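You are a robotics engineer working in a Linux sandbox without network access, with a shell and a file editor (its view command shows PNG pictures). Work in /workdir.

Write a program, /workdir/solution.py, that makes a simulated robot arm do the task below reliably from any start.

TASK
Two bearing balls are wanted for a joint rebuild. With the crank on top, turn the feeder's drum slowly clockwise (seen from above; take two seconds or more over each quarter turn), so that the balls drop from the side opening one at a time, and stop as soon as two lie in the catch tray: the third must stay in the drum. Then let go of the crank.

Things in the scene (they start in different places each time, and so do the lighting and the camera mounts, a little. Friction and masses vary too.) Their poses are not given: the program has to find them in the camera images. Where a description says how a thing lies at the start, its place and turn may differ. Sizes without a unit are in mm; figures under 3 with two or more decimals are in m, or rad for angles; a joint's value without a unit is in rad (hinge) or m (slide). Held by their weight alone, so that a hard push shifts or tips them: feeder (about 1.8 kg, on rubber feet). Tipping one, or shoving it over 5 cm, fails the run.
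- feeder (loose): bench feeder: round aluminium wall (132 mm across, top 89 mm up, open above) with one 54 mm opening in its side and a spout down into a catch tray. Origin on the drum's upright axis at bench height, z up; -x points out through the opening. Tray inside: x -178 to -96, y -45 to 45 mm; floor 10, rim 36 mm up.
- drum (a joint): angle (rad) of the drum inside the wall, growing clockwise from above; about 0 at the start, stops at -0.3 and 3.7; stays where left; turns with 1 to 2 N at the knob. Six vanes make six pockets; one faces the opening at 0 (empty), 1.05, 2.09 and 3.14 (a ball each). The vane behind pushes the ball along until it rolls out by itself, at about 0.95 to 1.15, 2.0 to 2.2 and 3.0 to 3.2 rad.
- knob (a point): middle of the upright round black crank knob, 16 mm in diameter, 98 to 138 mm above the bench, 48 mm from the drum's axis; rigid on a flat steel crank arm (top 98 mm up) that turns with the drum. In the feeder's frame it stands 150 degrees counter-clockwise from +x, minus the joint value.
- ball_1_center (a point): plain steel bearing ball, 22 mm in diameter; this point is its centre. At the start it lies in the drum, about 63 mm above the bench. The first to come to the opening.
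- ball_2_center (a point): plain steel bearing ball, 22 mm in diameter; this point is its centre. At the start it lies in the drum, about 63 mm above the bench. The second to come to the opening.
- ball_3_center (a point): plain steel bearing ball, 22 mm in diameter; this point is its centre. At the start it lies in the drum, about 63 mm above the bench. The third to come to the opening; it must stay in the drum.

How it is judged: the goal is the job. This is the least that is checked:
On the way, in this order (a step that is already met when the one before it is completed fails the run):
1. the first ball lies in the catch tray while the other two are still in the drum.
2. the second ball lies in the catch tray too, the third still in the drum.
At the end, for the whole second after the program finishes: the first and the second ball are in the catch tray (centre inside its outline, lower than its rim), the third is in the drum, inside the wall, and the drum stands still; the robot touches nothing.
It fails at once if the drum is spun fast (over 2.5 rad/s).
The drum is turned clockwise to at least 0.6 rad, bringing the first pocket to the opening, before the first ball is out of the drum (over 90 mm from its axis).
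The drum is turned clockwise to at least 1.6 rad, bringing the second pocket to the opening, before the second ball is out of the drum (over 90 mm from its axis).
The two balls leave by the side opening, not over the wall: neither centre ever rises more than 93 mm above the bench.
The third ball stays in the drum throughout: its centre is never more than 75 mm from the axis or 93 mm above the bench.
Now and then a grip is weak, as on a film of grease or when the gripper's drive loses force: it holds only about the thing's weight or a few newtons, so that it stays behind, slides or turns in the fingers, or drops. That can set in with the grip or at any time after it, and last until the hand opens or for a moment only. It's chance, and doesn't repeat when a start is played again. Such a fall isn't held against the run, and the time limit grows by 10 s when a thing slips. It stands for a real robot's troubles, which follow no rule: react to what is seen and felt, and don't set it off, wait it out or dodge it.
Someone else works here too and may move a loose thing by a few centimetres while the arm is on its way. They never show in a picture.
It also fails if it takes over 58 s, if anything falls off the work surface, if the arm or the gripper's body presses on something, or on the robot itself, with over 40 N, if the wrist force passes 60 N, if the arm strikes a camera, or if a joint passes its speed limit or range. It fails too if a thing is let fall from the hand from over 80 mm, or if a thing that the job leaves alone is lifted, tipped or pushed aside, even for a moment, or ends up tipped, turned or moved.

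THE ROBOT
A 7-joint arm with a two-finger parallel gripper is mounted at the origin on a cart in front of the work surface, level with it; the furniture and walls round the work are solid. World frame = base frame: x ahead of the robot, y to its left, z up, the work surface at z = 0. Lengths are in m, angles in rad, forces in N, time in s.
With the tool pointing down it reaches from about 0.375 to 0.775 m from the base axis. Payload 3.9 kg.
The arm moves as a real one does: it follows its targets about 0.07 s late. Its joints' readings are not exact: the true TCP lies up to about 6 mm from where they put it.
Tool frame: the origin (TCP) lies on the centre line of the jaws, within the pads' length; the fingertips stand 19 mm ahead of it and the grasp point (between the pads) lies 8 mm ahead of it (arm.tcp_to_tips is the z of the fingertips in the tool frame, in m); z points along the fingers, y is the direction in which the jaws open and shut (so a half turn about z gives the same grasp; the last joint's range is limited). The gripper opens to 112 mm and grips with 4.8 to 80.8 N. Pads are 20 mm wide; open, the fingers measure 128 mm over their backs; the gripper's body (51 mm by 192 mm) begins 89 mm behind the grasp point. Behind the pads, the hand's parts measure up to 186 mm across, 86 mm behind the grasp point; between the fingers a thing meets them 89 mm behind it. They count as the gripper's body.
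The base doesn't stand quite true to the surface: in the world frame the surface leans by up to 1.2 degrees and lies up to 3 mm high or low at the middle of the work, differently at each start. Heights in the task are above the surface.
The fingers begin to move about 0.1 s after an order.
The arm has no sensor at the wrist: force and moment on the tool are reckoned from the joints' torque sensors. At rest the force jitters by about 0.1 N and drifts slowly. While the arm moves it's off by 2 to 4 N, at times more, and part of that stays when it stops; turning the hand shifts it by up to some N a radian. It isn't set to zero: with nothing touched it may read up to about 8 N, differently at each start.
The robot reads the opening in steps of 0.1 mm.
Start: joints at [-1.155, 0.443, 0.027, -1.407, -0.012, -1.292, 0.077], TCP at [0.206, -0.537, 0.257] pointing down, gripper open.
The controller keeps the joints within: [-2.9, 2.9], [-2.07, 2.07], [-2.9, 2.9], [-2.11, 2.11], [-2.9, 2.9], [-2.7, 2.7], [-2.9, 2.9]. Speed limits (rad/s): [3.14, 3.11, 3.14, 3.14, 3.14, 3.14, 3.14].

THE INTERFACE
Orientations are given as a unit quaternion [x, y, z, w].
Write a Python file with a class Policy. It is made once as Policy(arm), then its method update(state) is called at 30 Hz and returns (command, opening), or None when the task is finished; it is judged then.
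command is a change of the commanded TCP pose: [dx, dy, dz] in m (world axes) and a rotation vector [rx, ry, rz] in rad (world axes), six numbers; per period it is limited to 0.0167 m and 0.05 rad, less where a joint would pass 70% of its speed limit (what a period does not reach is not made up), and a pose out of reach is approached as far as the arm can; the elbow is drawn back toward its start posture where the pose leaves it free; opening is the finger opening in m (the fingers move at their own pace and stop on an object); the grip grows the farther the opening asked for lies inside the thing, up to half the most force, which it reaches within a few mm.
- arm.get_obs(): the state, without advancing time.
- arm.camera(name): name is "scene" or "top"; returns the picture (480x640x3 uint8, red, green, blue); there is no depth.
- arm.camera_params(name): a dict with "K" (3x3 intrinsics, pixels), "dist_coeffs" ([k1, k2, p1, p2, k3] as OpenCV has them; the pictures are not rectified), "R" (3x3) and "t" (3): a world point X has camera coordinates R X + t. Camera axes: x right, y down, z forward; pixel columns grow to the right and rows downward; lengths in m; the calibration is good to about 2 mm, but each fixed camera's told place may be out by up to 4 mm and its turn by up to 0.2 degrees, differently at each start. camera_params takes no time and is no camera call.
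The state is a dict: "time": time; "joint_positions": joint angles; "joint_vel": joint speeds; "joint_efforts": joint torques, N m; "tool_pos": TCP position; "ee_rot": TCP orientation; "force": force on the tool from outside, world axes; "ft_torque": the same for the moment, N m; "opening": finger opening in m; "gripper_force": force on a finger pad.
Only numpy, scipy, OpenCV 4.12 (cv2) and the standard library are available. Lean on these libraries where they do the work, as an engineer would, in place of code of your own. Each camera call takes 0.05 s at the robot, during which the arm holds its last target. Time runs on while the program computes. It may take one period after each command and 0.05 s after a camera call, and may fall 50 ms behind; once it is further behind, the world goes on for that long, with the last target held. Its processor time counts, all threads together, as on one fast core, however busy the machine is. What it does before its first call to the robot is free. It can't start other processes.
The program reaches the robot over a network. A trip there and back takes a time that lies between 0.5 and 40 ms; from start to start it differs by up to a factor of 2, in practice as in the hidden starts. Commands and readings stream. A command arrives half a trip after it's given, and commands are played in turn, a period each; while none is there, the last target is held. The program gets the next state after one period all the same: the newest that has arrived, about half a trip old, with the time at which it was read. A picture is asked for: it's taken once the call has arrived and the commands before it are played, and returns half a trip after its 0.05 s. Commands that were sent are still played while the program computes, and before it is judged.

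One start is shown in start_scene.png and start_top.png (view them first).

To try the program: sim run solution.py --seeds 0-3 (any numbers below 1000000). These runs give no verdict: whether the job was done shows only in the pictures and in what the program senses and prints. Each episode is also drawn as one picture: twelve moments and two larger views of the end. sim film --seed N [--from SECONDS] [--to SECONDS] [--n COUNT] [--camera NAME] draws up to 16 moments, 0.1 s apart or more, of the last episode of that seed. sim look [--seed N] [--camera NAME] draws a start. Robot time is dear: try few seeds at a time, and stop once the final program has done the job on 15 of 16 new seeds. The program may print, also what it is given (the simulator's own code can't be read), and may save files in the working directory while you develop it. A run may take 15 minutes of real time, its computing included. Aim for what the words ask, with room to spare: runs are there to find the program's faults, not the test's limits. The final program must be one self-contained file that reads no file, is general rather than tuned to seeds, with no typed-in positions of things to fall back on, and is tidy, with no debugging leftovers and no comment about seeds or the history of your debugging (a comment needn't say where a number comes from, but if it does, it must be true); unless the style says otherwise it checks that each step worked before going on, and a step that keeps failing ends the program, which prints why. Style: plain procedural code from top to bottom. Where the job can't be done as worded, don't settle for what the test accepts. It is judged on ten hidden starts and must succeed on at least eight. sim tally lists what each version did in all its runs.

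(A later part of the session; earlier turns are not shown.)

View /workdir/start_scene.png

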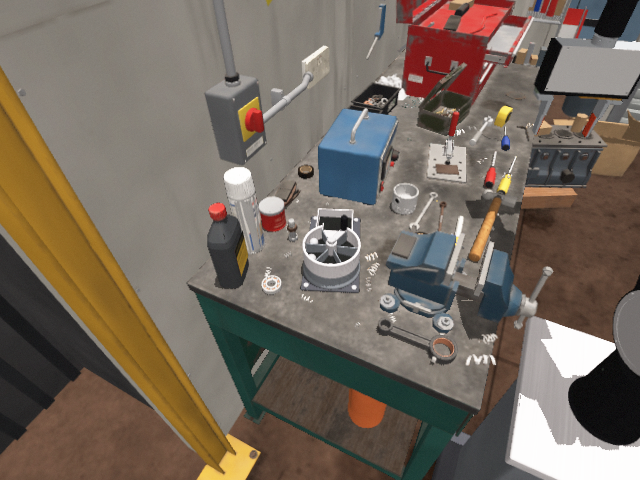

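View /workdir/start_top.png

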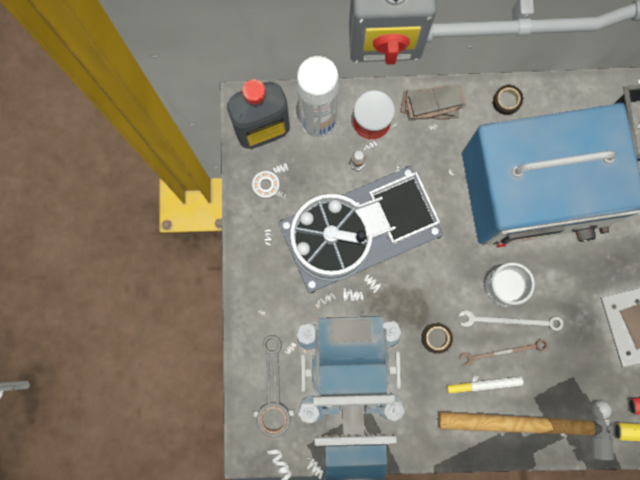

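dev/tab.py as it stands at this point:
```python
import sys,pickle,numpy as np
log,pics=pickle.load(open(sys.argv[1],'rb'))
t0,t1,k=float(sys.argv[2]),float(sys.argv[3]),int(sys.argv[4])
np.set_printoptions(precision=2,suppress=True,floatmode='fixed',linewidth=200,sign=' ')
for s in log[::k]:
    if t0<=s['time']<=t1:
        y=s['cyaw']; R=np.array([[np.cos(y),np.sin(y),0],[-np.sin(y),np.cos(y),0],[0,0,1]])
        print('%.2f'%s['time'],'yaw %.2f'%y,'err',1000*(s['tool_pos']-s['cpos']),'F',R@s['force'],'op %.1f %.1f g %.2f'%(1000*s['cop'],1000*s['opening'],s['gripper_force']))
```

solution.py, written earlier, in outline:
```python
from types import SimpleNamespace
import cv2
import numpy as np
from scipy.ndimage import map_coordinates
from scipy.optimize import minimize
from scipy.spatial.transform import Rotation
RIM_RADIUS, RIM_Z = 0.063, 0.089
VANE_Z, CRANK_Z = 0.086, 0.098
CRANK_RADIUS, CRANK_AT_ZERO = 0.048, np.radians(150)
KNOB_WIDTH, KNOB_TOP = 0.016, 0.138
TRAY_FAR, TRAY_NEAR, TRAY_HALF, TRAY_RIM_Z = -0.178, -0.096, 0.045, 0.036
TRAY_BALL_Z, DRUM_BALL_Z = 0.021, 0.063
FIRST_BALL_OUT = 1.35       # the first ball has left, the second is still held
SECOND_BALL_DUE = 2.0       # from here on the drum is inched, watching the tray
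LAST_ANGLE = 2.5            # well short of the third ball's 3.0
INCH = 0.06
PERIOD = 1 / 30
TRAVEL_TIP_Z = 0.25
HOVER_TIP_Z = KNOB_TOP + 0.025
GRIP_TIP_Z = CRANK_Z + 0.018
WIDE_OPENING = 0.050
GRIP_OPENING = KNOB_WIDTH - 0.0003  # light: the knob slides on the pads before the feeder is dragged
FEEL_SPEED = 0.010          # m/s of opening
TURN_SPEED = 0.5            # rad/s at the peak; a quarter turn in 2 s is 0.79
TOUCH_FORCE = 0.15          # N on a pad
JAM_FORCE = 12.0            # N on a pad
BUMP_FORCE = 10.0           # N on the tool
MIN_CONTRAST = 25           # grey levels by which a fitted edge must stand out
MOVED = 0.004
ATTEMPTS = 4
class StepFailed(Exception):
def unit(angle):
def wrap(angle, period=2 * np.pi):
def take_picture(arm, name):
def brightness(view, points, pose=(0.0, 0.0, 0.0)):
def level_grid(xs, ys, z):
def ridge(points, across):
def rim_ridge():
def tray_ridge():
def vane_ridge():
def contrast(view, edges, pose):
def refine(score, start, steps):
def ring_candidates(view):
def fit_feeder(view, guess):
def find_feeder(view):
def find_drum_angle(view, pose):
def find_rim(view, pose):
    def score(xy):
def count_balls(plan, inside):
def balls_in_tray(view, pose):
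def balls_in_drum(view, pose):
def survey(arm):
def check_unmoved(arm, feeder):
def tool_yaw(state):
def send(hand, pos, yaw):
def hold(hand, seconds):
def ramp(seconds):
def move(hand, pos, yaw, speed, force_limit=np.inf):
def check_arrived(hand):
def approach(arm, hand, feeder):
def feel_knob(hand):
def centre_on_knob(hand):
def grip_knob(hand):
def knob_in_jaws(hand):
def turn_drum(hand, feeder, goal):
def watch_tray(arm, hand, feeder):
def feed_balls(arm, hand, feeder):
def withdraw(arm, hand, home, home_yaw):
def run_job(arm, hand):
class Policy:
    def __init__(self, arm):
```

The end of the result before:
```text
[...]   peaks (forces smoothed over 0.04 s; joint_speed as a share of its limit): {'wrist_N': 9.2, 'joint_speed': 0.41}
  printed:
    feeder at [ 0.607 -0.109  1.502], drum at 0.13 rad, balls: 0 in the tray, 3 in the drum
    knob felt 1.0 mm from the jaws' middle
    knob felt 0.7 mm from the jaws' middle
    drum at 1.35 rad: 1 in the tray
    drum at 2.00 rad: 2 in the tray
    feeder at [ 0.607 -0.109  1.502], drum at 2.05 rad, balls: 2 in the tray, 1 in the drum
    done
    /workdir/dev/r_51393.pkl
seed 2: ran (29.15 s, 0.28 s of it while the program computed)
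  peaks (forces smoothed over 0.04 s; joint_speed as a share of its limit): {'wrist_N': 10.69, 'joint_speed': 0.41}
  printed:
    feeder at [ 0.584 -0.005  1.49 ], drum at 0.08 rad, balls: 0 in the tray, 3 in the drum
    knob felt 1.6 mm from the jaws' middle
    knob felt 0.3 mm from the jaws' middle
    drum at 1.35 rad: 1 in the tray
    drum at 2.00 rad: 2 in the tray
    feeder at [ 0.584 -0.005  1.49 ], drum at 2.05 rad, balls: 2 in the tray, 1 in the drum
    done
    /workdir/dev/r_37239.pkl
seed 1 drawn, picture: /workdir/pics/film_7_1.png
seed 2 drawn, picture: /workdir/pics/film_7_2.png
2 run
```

```bash
cd /workdir; python3 dev/tab.py dev/r_37239.pkl 7.5 25.5 3
cat > dev/sheet.py <<'E'
import sys,pickle,numpy as np,cv2; sys.path.insert(0,'/workdir')
import solution as S
from types import SimpleNamespace as N
rows=[]
for f in sys.argv[1:]:
    log,pics=pickle.load(open(f,'rb')); row=[]; pose=None
    for t,n,im,p in pics:
        if n!='top': continue
        v=N(grey=cv2.cvtColor(im,cv2.COLOR_RGB2GRAY).astype(np.float32),**p)
        try: pose=S.find_feeder(v) if (pose is None or np.linalg.norm(min(log,key=lambda s:abs(s['time']-t))['tool_pos'][:2]-log[0]['tool_pos'][:2])<.02) else pose
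        except Exception as e: print(e)
        g=S.brightness(v,S.level_grid(np.arange(-.19,.08,.001),np.arange(-.075,.075,.001),.021),pose)
        g=cv2.resize(g.astype(np.uint8),None,fx=1.5,fy=1.5); cv2.putText(g,'%.1f n=%d'%(t,S.balls_in_tray(v,pose)),(5,395),0,.6,255,2); row.append(g)
    row=row[:7]+row[7:][-1:]
    rows.append(np.hstack(row+[row[0]*0]*(8-len(row))))
cv2.imwrite('z.png',np.vstack(rows))
E
python3 dev/sheet.py dev/r_51393.pkl dev/r_37239.pkl
```

View /workdir/z.png

View /workdir/pics/film_7_2.png

```text
7.53 yaw -0.68 err [ 0.08 -0.34  0.63] F [-0.34  0.27 -0.83] op 29.0 30.9 g 0.00
7.63 yaw -0.68 err [ 0.03 -0.34  0.62] F [-0.57  0.21 -1.16] op 28.0 29.9 g 0.00
7.73 yaw -0.68 err [ 0.02 -0.33  0.63] F [-0.48  0.27 -1.04] op 27.0 28.9 g 0.00
7.83 yaw -0.68 err [ 0.04 -0.34  0.62] F [-0.44  0.28 -1.07] op 26.0 27.9 g 0.00
7.93 yaw -0.68 err [ 0.04 -0.31  0.63] F [-0.52  0.09 -0.94] op 25.0 26.9 g 0.00
8.03 yaw -0.68 err [ 0.04 -0.34  0.64] F [-0.56  0.28 -0.84] op 24.0 25.9 g 0.00
8.13 yaw -0.68 err [ 0.04 -0.33  0.64] F [-0.60  0.24 -1.07] op 23.0 24.9 g 0.00
8.23 yaw -0.68 err [ 0.03 -0.34  0.62] F [-0.64  0.31 -0.92] op 22.0 23.9 g 0.00
8.33 yaw -0.68 err [ 0.03 -0.33  0.63] F [-0.61  0.08 -1.27] op 21.0 22.8 g 0.00
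8.43 yaw -0.68 err [ 0.03 -0.33  0.63] F [-0.66  0.21 -0.91] op 20.0 21.8 g 0.00
8.53 yaw -0.68 err [ 0.04 -0.33  0.64] F [-0.82  0.24 -0.90] op 19.0 20.9 g 0.00
8.63 yaw -0.68 err [ 0.04 -0.35  0.64] F [-0.56  0.12 -1.01] op 18.0 19.9 g 0.00
8.73 yaw -0.68 err [-0.13 -0.50  0.62] F [-0.37 -0.64 -1.50] op 21.3 18.9 g 0.49
8.83 yaw -0.68 err [-0.37 -0.85  0.60] F [ 0.08 -0.83 -1.04] op 21.3 18.1 g 0.27
8.93 yaw -0.68 err [ 0.15  0.09  0.65] F [ 0.48  0.84 -1.70] op 21.3 20.8 g 0.00
9.03 yaw -0.68 err [ 0.81  0.97  0.66] F [-0.09  0.57 -2.07] op 21.3 21.2 g 0.00
9.13 yaw -0.68 err [ 0.68  0.36  0.71] F [ 0.09  0.49 -1.87] op 50.0 21.3 g 0.00
9.23 yaw -0.68 err [ 0.53 -0.16  0.75] F [ 0.24  0.21 -1.91] op 50.0 21.4 g 0.00
9.33 yaw -0.68 err [ 0.45 -0.48  0.80] F [ 0.19  0.25 -2.14] op 50.0 29.9 g 0.00
9.43 yaw -0.68 err [ 0.35 -0.70  0.81] F [-0.10  0.55 -1.76] op 50.0 41.9 g 0.00
9.53 yaw -0.65 err [ 0.32 -0.55  0.84] F [ 0.11 -0.38 -1.52] op 50.0 48.9 g 0.00
9.63 yaw -0.59 err [ 0.30 -0.51  0.81] F [ 0.49  0.21 -0.56] op 50.0 49.8 g 0.00
9.73 yaw -0.52 err [-0.29  1.33 -0.25] F [ 0.04  0.39 -1.68] op 50.0 50.0 g 0.00
9.83 yaw -0.43 err [-0.72  2.10 -1.74] F [-0.27  1.09 -1.69] op 50.0 50.0 g 0.00
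9.93 yaw -0.31 err [-1.11  2.26 -2.79] F [-0.25 -0.07 -2.34] op 50.0 50.0 g 0.00
10.03 yaw -0.19 err [-0.98  2.26 -2.90] F [-0.38  1.24 -0.48] op 50.0 50.0 g 0.00
10.13 yaw -0.06 err [-0.98  2.29 -2.86] F [ 0.74  0.17 -2.07] op 50.0 50.0 g 0.00
10.23 yaw 0.08 err [-0.99  2.29 -2.86] F [-0.20  0.24 -1.45] op 50.0 50.0 g 0.00
10.33 yaw 0.22 err [-1.02  2.30 -2.89] F [ 0.47  1.44 -1.70] op 50.0 50.0 g 0.00
10.43 yaw 0.36 err [-1.04  2.29 -2.91] F [ 0.18  0.52 -1.60] op 50.0 50.0 g 0.00
10.53 yaw 0.48 err [-1.07  2.29 -2.92] F [-0.43  1.16 -1.16] op 50.0 50.0 g 0.00
10.63 yaw 0.60 err [-1.01  2.34 -2.93] F [ 0.90  1.44 -2.32] op 50.0 50.0 g 0.00
10.73 yaw 0.70 err [-0.95  2.32 -2.92] F [ 0.65  1.84 -2.11] op 50.0 50.0 g 0.00
10.83 yaw 0.78 err [-0.91  2.33 -2.95] F [-0.81  1.43 -1.53] op 50.0 50.0 g 0.00
10.93 yaw 0.84 err [-0.87  2.32 -2.95] F [-0.10  1.23 -2.48] op 50.0 50.0 g 0.00
11.03 yaw 0.88 err [-0.86  2.32 -2.95] F [-0.50  1.12 -1.60] op 50.0 50.0 g 0.00
11.13 yaw 0.89 err [-0.85  2.30 -2.94] F [ 0.71  1.93 -1.11] op 50.0 50.0 g 0.00
11.23 yaw 0.89 err [-0.92  2.00 -2.93] F [ 0.66  2.61 -1.05] op 50.0 50.0 g 0.00
11.33 yaw 0.89 err [-1.68 -0.66 -2.39] F [ 0.14  1.68 -1.11] op 50.0 50.0 g 0.00
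11.43 yaw 0.89 err [-2.46 -1.40 -1.83] F [ 0.24  2.60 -1.26] op 50.0 50.0 g 0.00
11.53 yaw 0.89 err [-2.10 -1.12 -0.98] F [ 0.00  2.20 -2.09] op 50.0 50.0 g 0.00
11.63 yaw 0.89 err [-1.06 -0.75  0.03] F [ 0.32  2.86 -2.47] op 49.0 50.0 g 0.00
11.73 yaw 0.89 err [-0.36 -0.52  0.87] F [-0.03  2.01 -2.30] op 48.0 49.7 g 0.00
11.83 yaw 0.89 err [-0.03 -0.44  1.57] F [ 0.38  1.72 -1.71] op 47.0 48.8 g 0.00
11.93 yaw 0.89 err [ 0.23 -0.41  2.22] F [ 0.43  1.95 -1.72] op 46.0 47.9 g 0.00
12.03 yaw 0.89 err [ 0.47 -0.40  2.84] F [ 0.44  1.20 -1.73] op 45.0 46.9 g 0.00
12.13 yaw 0.89 err [ 0.62 -0.43  3.38] F [ 0.43  1.92 -2.17] op 44.0 45.9 g 0.00
12.23 yaw 0.89 err [ 0.56 -0.39  2.92] F [ 0.63  1.50 -1.86] op 43.0 44.9 g 0.00
12.33 yaw 0.89 err [ 0.25 -0.37  1.90] F [ 0.66  1.28 -2.03] op 42.0 43.9 g 0.00
12.43 yaw 0.89 err [ 0.12 -0.34  1.24] F [ 0.18  1.44 -1.55] op 41.0 42.9 g 0.00
12.53 yaw 0.89 err [ 0.04 -0.31  0.89] F [ 0.39  1.38 -1.74] op 40.0 41.9 g 0.00
12.63 yaw 0.89 err [ 0.04 -0.33  0.74] F [ 0.19  1.24 -1.74] op 39.0 40.9 g 0.00
12.73 yaw 0.89 err [ 0.03 -0.35  0.67] F [ 0.18  1.45 -1.69] op 38.0 39.9 g 0.00
12.83 yaw 0.89 err [ 0.05 -0.33  0.65] F [ 0.33  1.48 -1.46] op 37.0 38.9 g 0.00
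12.93 yaw 0.89 err [ 0.04 -0.33  0.65] F [-0.04  1.41 -1.62] op 36.0 37.9 g 0.00
13.03 yaw 0.89 err [ 0.05 -0.31  0.64] F [ 0.35  1.25 -1.81] op 35.0 36.8 g 0.00
13.13 yaw 0.89 err [ 0.07 -0.33  0.63] F [ 0.19  1.53 -1.57] op 34.0 35.8 g 0.00
13.23 yaw 0.89 err [ 0.07 -0.31  0.62] F [ 0.16  1.63 -1.66] op 33.0 34.9 g 0.00
13.33 yaw 0.89 err [ 0.11 -0.31  0.64] F [-0.01  1.54 -1.44] op 32.0 33.9 g 0.00
13.43 yaw 0.89 err [ 0.13 -0.31  0.64] F [-0.07  1.46 -1.49] op 31.0 32.9 g 0.00
13.53 yaw 0.89 err [ 0.16 -0.33  0.64] F [ 0.10  1.66 -1.69] op 30.0 31.9 g 0.00
13.63 yaw 0.89 err [ 0.17 -0.32  0.63] F [ 0.26  1.23 -1.44] op 29.0 30.9 g 0.00
13.73 yaw 0.89 err [ 0.18 -0.30  0.64] F [ 0.36  1.53 -1.43] op 28.0 29.9 g 0.00
13.83 yaw 0.89 err [ 0.24 -0.32  0.66] F [ 0.27  1.47 -1.46] op 27.0 28.9 g 0.00
13.93 yaw 0.89 err [ 0.22 -0.32  0.62] F [ 0.23  1.17 -1.87] op 26.0 27.9 g 0.00
14.03 yaw 0.89 err [ 0.26 -0.30  0.64] F [ 0.19  1.26 -2.05] op 25.0 26.9 g 0.00
14.13 yaw 0.89 err [ 0.27 -0.29  0.64] F [ 0.25  1.31 -1.80] op 24.0 25.9 g 0.00
14.23 yaw 0.89 err [ 0.29 -0.31  0.63] F [ 0.32  1.35 -1.68] op 23.0 24.9 g 0.00
14.33 yaw 0.89 err [ 0.32 -0.31  0.63] F [ 0.50  1.58 -1.59] op 22.0 23.9 g 0.00
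14.43 yaw 0.89 err [ 0.33 -0.31  0.63] F [ 0.32  1.47 -1.99] op 21.0 22.8 g 0.00
14.53 yaw 0.89 err [ 0.36 -0.31  0.63] F [ 0.42  1.51 -1.95] op 20.0 21.8 g 0.00
14.63 yaw 0.89 err [ 0.39 -0.31  0.65] F [ 0.42  1.29 -1.64] op 19.0 20.9 g 0.00
14.73 yaw 0.89 err [ 0.40 -0.31  0.63] F [ 0.42  1.51 -1.76] op 18.0 19.9 g 0.00
14.83 yaw 0.89 err [ 0.42 -0.34  0.64] F [ 0.37  1.46 -1.92] op 17.0 18.9 g 0.00
14.93 yaw 0.89 err [ 0.42 -0.32  0.62] F [ 0.66  1.37 -2.11] op 16.0 17.9 g 0.00
15.03 yaw 0.89 err [ 0.47 -0.34  0.63] F [ 0.46  1.47 -1.77] op 15.0 16.9 g 0.00
15.13 yaw 0.89 err [ 0.21 -0.15  0.58] F [ 0.26  2.42 -1.32] op 18.6 15.9 g 1.29
15.23 yaw 0.89 err [ 0.24 -0.22  0.62] F [ 0.13  1.57 -1.67] op 18.6 17.0 g 0.00
15.33 yaw 0.89 err [ 0.40 -0.49  0.66] F [ 0.35  1.97 -1.87] op 18.6 18.4 g 0.00
15.43 yaw 0.89 err [ 0.41 -0.52  0.64] F [ 0.45  1.65 -1.65] op 18.6 18.6 g 0.00
15.53 yaw 0.89 err [ 0.20 -0.38  0.63] F [ 0.44  2.13 -1.28] op 16.6 18.6 g 0.00
15.63 yaw 0.89 err [-0.28 -0.35  0.52] F [ 0.63  2.35 -1.53] op 15.7 18.0 g 0.00
15.73 yaw 0.89 err [ 0.01 -0.42  0.67] F [ 0.07  0.55 -2.55] op 15.7 16.4 g 0.62
15.83 yaw 0.89 err [ 0.08 -0.52  0.67] F [ 0.53  1.07 -2.48] op 15.7 15.8 g 2.59
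15.93 yaw 0.89 err [ 0.06 -0.52  0.66] F [ 0.47  1.32 -2.37] op 15.7 15.8 g 3.38
16.03 yaw 0.89 err [ 0.05 -0.51  0.66] F [ 0.27  1.19 -2.27] op 15.7 15.8 g 3.43
16.13 yaw 0.89 err [ 0.13 -0.56  0.63] F [ 0.18  1.03 -2.36] op 15.7 15.8 g 3.43
16.23 yaw 0.88 err [ 0.29 -0.74  0.63] F [ 0.26  0.42 -2.25] op 15.7 15.8 g 3.46
16.33 yaw 0.87 err [ 0.45 -0.85  0.66] F [ 0.56  0.75 -2.97] op 15.7 15.8 g 3.46
16.43 yaw 0.85 err [ 0.62 -0.97  0.69] F [ 0.53  0.53 -4.69] op 15.7 15.8 g 3.45
16.53 yaw 0.84 err [ 0.80 -1.15  0.72] F [-0.16  0.09 -6.64] op 15.7 15.8 g 3.43
16.63 yaw 0.81 err [ 1.05 -1.37  0.81] F [-1.31  1.28 -8.85] op 15.7 15.8 g 3.38
16.73 yaw 0.79 err [ 1.45 -1.59  1.04] F [-1.98  0.08 -8.47] op 15.7 15.8 g 3.31
16.83 yaw 0.76 err [ 1.62 -1.77  1.08] F [-2.09  0.27 -5.12] op 15.7 15.8 g 3.30
16.93 yaw 0.73 err [ 1.84 -2.13  0.91] F [-3.14  0.29  2.92] op 15.7 15.8 g 3.33
17.03 yaw 0.69 err [ 2.16 -2.43  0.72] F [-2.22 -0.47  2.92] op 15.7 15.8 g 3.41
17.13 yaw 0.66 err [ 2.23 -2.58  0.52] F [-2.14 -0.12  4.35] op 15.7 15.8 g 3.47
17.23 yaw 0.62 err [ 2.22 -2.72  0.29] F [-1.72  0.17  4.37] op 15.7 15.8 g 3.53
17.33 yaw 0.58 err [ 2.23 -2.87  0.18] F [-1.97  0.54  6.22] op 15.7 15.8 g 3.59
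17.43 yaw 0.53 err [ 2.18 -3.04  0.03] F [-1.89 -0.58  4.58] op 15.7 15.8 g 3.65
17.53 yaw 0.49 err [ 2.09 -3.15 -0.05] F [-1.19 -0.45  5.87] op 15.7 15.8 g 3.69
17.63 yaw 0.44 err [ 1.97 -3.30 -0.07] F [-1.69 -1.02  5.94] op 15.7 15.8 g 3.73
17.73 yaw 0.39 err [ 1.83 -3.43 -0.06] F [-1.84 -0.53  5.57] op 15.7 15.8 g 3.76
17.83 yaw 0.34 err [ 1.65 -3.51 -0.02] F [-1.77 -1.04  4.52] op 15.7 15.8 g 3.80
17.93 yaw 0.29 err [ 1.46 -3.53  0.07] F [-1.94 -1.23  1.55] op 15.7 15.8 g 3.83
18.03 yaw 0.24 err [ 1.22 -3.43  0.16] F [-0.60 -2.37 -0.87] op 15.7 15.8 g 3.85
18.13 yaw 0.20 err [ 0.94 -3.24  0.29] F [-0.19 -0.87 -5.07] op 15.7 15.8 g 3.85
18.23 yaw 0.15 err [ 0.61 -2.90  0.44] F [ 0.56 -0.51 -8.14] op 15.7 15.8 g 3.84
18.33 yaw 0.10 err [ 0.37 -2.52  0.82] F [ 0.26  0.01 -9.76] op 15.7 15.8 g 3.77
18.43 yaw 0.05 err [ 0.16 -2.36  1.08] F [ 0.36 -0.30 -7.71] op 15.7 15.8 g 3.73
18.53 yaw 0.00 err [-0.01 -2.41  0.99] F [ 2.10 -0.56 -4.79] op 15.7 15.8 g 3.73
18.63 yaw -0.04 err [-0.20 -2.45  0.95] F [ 3.61 -0.20 -1.94] op 15.7 15.8 g 3.72
18.73 yaw -0.08 err [-0.36 -2.47  0.94] F [ 4.46  0.18 -1.18] op 15.7 15.8 g 3.70
18.83 yaw -0.13 err [-0.42 -2.38  0.93] F [ 3.54  0.49  1.01] op 15.7 15.8 g 3.69
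18.93 yaw -0.16 err [-0.44 -2.29  0.94] F [ 2.47  0.08  2.07] op 15.7 15.8 g 3.67
19.03 yaw -0.20 err [-0.46 -2.20  0.95] F [ 0.17 -0.13  2.75] op 15.7 15.8 g 3.66
19.13 yaw -0.23 err [-0.45 -2.01  0.94] F [-0.89 -0.22  3.59] op 15.7 15.8 g 3.65
19.23 yaw -0.26 err [-0.46 -1.85  0.95] F [-0.02 -0.08  3.67] op 15.7 15.8 g 3.64
19.33 yaw -0.29 err [-0.44 -1.66  0.97] F [ 0.10 -0.40  4.07] op 15.7 15.8 g 3.63
19.43 yaw -0.32 err [-0.43 -1.47  0.99] F [ 0.29 -0.36  3.99] op 15.7 15.8 g 3.62
19.53 yaw -0.34 err [-0.40 -1.27  0.99] F [-0.48 -0.57  3.85] op 15.7 15.8 g 3.61
19.63 yaw -0.35 err [-0.42 -1.29  1.01] F [-1.42 -0.32  4.19] op 15.7 15.8 g 3.54
19.73 yaw -0.37 err [-0.50 -1.53  1.01] F [-0.48 -0.68  2.55] op 15.7 15.8 g 3.44
19.83 yaw -0.38 err [-0.68 -1.90  1.00] F [ 0.08  0.03  0.30] op 15.7 15.8 g 3.34
19.93 yaw -0.38 err [-0.40 -1.03  0.98] F [ 1.83 -1.49  1.35] op 15.7 15.8 g 3.54
20.03 yaw -0.38 err [-0.05  0.65  0.87] F [ 1.54 -1.87  3.33] op 15.7 15.8 g 3.90
20.13 yaw -0.38 err [ 0.34  1.91  0.61] F [ 0.42 -1.61  5.34] op 15.7 15.8 g 4.10
20.23 yaw -0.38 err [ 0.51  2.29  0.30] F [-0.48 -1.12  6.05] op 15.7 15.8 g 4.22
20.33 yaw -0.38 err [ 0.64  2.49 -0.01] F [-1.45 -1.47  6.56] op 15.7 15.8 g 4.34
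20.43 yaw -0.38 err [ 0.82  2.68 -0.32] F [-2.13 -1.41  6.76] op 15.7 15.8 g 4.45
20.53 yaw -0.38 err [ 1.01  2.84 -0.58] F [-2.59 -1.33  6.43] op 15.7 15.8 g 4.55
20.72 yaw -0.39 err [ 1.23  2.95 -0.94] F [-3.23 -1.04  7.19] op 15.7 15.8 g 4.67
20.82 yaw -0.40 err [ 1.16  2.52 -1.08] F [-3.50 -1.23  7.11] op 15.7 15.8 g 4.71
20.92 yaw -0.42 err [ 0.99  2.09 -1.18] F [-2.55 -0.93  8.08] op 15.7 15.8 g 4.73
21.02 yaw -0.44 err [ 0.58  1.17 -1.19] F [-1.35  0.77  6.70] op 15.7 15.8 g 4.62
21.12 yaw -0.47 err [-0.08 -0.16 -1.21] F [-0.49  0.86  3.24] op 15.7 15.8 g 4.45
21.22 yaw -0.51 err [-0.91 -1.46 -1.24] F [ 0.96  0.04  0.90] op 15.7 15.8 g 4.25
21.32 yaw -0.55 err [-1.21 -1.55 -0.94] F [ 4.30 -0.33 -9.61] op 15.7 15.8 g 4.23
21.42 yaw -0.60 err [-1.54 -1.99 -0.96] F [ 3.10  0.16 -8.46] op 15.7 15.8 g 4.20
21.52 yaw -0.64 err [-1.71 -2.07 -0.94] F [ 2.97 -0.72 -7.61] op 15.7 15.8 g 4.17
21.62 yaw -0.69 err [-1.88 -2.14 -0.93] F [ 3.48 -0.91 -7.30] op 15.7 15.8 g 4.14
21.72 yaw -0.74 err [-2.04 -2.13 -0.91] F [ 2.95 -1.35 -6.65] op 15.7 15.8 g 4.10
21.82 yaw -0.79 err [-2.13 -2.05 -0.90] F [ 3.89 -0.55 -7.34] op 15.7 15.8 g 4.07
21.92 yaw -0.84 err [-2.17 -1.93 -0.90] F [ 4.63 -1.17 -6.85] op 15.7 15.8 g 4.03
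22.02 yaw -0.88 err [-2.14 -1.78 -0.89] F [ 5.08 -1.26 -6.80] op 15.7 15.8 g 4.00
22.12 yaw -0.92 err [-2.08 -1.60 -0.87] F [ 3.37 -0.10 -5.85] op 15.7 15.8 g 3.97
22.22 yaw -0.96 err [-1.90 -1.40 -0.87] F [ 3.13  0.30 -5.71] op 15.7 15.8 g 3.94
22.32 yaw -0.98 err [-1.69 -1.17 -0.86] F [ 3.39 -1.08 -6.12] op 15.7 15.8 g 3.92
22.42 yaw -1.01 err [-1.39 -0.94 -0.87] F [ 4.49 -1.30 -6.16] op 15.7 15.8 g 3.90
22.52 yaw -1.02 err [-1.23 -0.73 -0.75] F [ 4.56 -1.92 -9.17] op 15.7 15.8 g 3.82
22.62 yaw -1.03 err [-1.34 -0.71 -0.50] F [ 3.06 -2.50 -9.80] op 15.7 15.8 g 3.65
22.72 yaw -1.03 err [-1.29 -0.68 -0.24] F [ 1.64 -1.88 -9.28] op 15.7 15.8 g 3.51
22.82 yaw -1.03 err [-0.93 -0.07 -0.27] F [ 6.28 -2.39 -4.18] op 15.7 15.8 g 3.67
22.92 yaw -1.03 err [-0.31  0.46 -0.42] F [ 5.37 -2.21  3.76] op 15.7 15.8 g 3.90
23.02 yaw -1.03 err [ 0.00  0.97 -0.79] F [ 3.72 -2.18  6.45] op 15.7 15.8 g 4.09
23.12 yaw -1.03 err [ 0.30  1.38 -1.21] F [ 2.99 -2.84  7.33] op 15.7 15.8 g 4.27
23.22 yaw -1.03 err [ 0.66  1.65 -1.25] F [ 2.83 -3.07  3.92] op 50.0 15.8 g 4.37
23.40 yaw -1.03 err [ 0.80  1.76 -1.00] F [ 3.15 -0.31 -5.36] op 50.0 15.8 g 4.28
23.50 yaw -1.03 err [ 0.01  1.87 -0.53] F [ 0.45 -1.39 -0.59] op 50.0 20.8 g 0.00
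23.60 yaw -1.03 err [-0.33  1.33  0.23] F [ 0.10 -1.29 -1.16] op 50.0 32.4 g 0.00
23.70 yaw -1.03 err [-0.05  0.54  0.64] F [ 0.01 -0.87 -1.12] op 50.0 44.7 g 0.00
23.80 yaw -1.03 err [-0.02  0.07  0.27] F [ 0.16 -1.01 -1.05] op 50.0 49.4 g 0.00
23.90 yaw -1.03 err [ 0.04 -0.14 -6.77] F [-0.27 -1.21 -1.15] op 50.0 50.0 g 0.00
24.00 yaw -1.03 err [ -0.79  -0.45 -18.44] F [-0.17  0.14 -3.56] op 50.0 50.0 g 0.00
24.10 yaw -1.03 err [ -2.52  -0.77 -26.68] F [ 0.34 -0.44 -3.18] op 50.0 50.0 g 0.00
24.20 yaw -1.03 err [ -1.82  -0.67 -30.42] F [ 0.79  0.10 -2.94] op 50.0 50.0 g 0.00
24.30 yaw -1.03 err [ -1.53  -0.62 -30.52] F [ 0.45 -1.00 -2.45] op 50.0 50.0 g 0.00
24.40 yaw -1.03 err [ -1.21  -0.60 -26.79] F [ 0.61 -0.62 -3.00] op 50.0 50.0 g 0.00
24.50 yaw -1.03 err [ -0.92  -0.56 -19.65] F [ 0.33 -0.01 -2.08] op 50.0 50.0 g 0.00
24.60 yaw -1.03 err [ -0.66  -0.52 -10.06] F [ 0.24  0.38 -0.82] op 50.0 50.0 g 0.00
24.70 yaw -1.03 err [ 0.11  0.38 -1.08] F [ 0.87 -0.34 -1.76] op 50.0 50.0 g 0.00
24.80 yaw -1.04 err [ 2.99  4.79  0.65] F [ 0.07 -0.70 -2.67] op 50.0 50.0 g 0.00
24.90 yaw -1.04 err [  7.44  10.33   1.58] F [ 1.08  1.13 -1.20] op 50.0 50.0 g 0.00
25.00 yaw -1.04 err [  8.88  15.89   1.00] F [-0.21  1.04 -2.08] op 50.0 50.0 g 0.00
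25.10 yaw -1.05 err [ 11.67  21.50   0.54] F [-1.22  1.89 -1.60] op 50.0 50.0 g 0.00
25.20 yaw -1.05 err [ 14.15  23.89   0.72] F [-0.81  0.92 -2.94] op 50.0 50.0 g 0.00
25.30 yaw -1.06 err [ 16.32  25.88   1.05] F [-0.62  0.92 -2.60] op 50.0 50.0 g 0.00
25.40 yaw -1.07 err [ 18.37  29.32   1.16] F [-0.42  0.47 -1.80] op 50.0 50.0 g 0.00
25.50 yaw -1.07 err [ 20.25  32.57   1.26] F [ 0.00  0.23 -1.23] op 50.0 50.0 g 0.00
```

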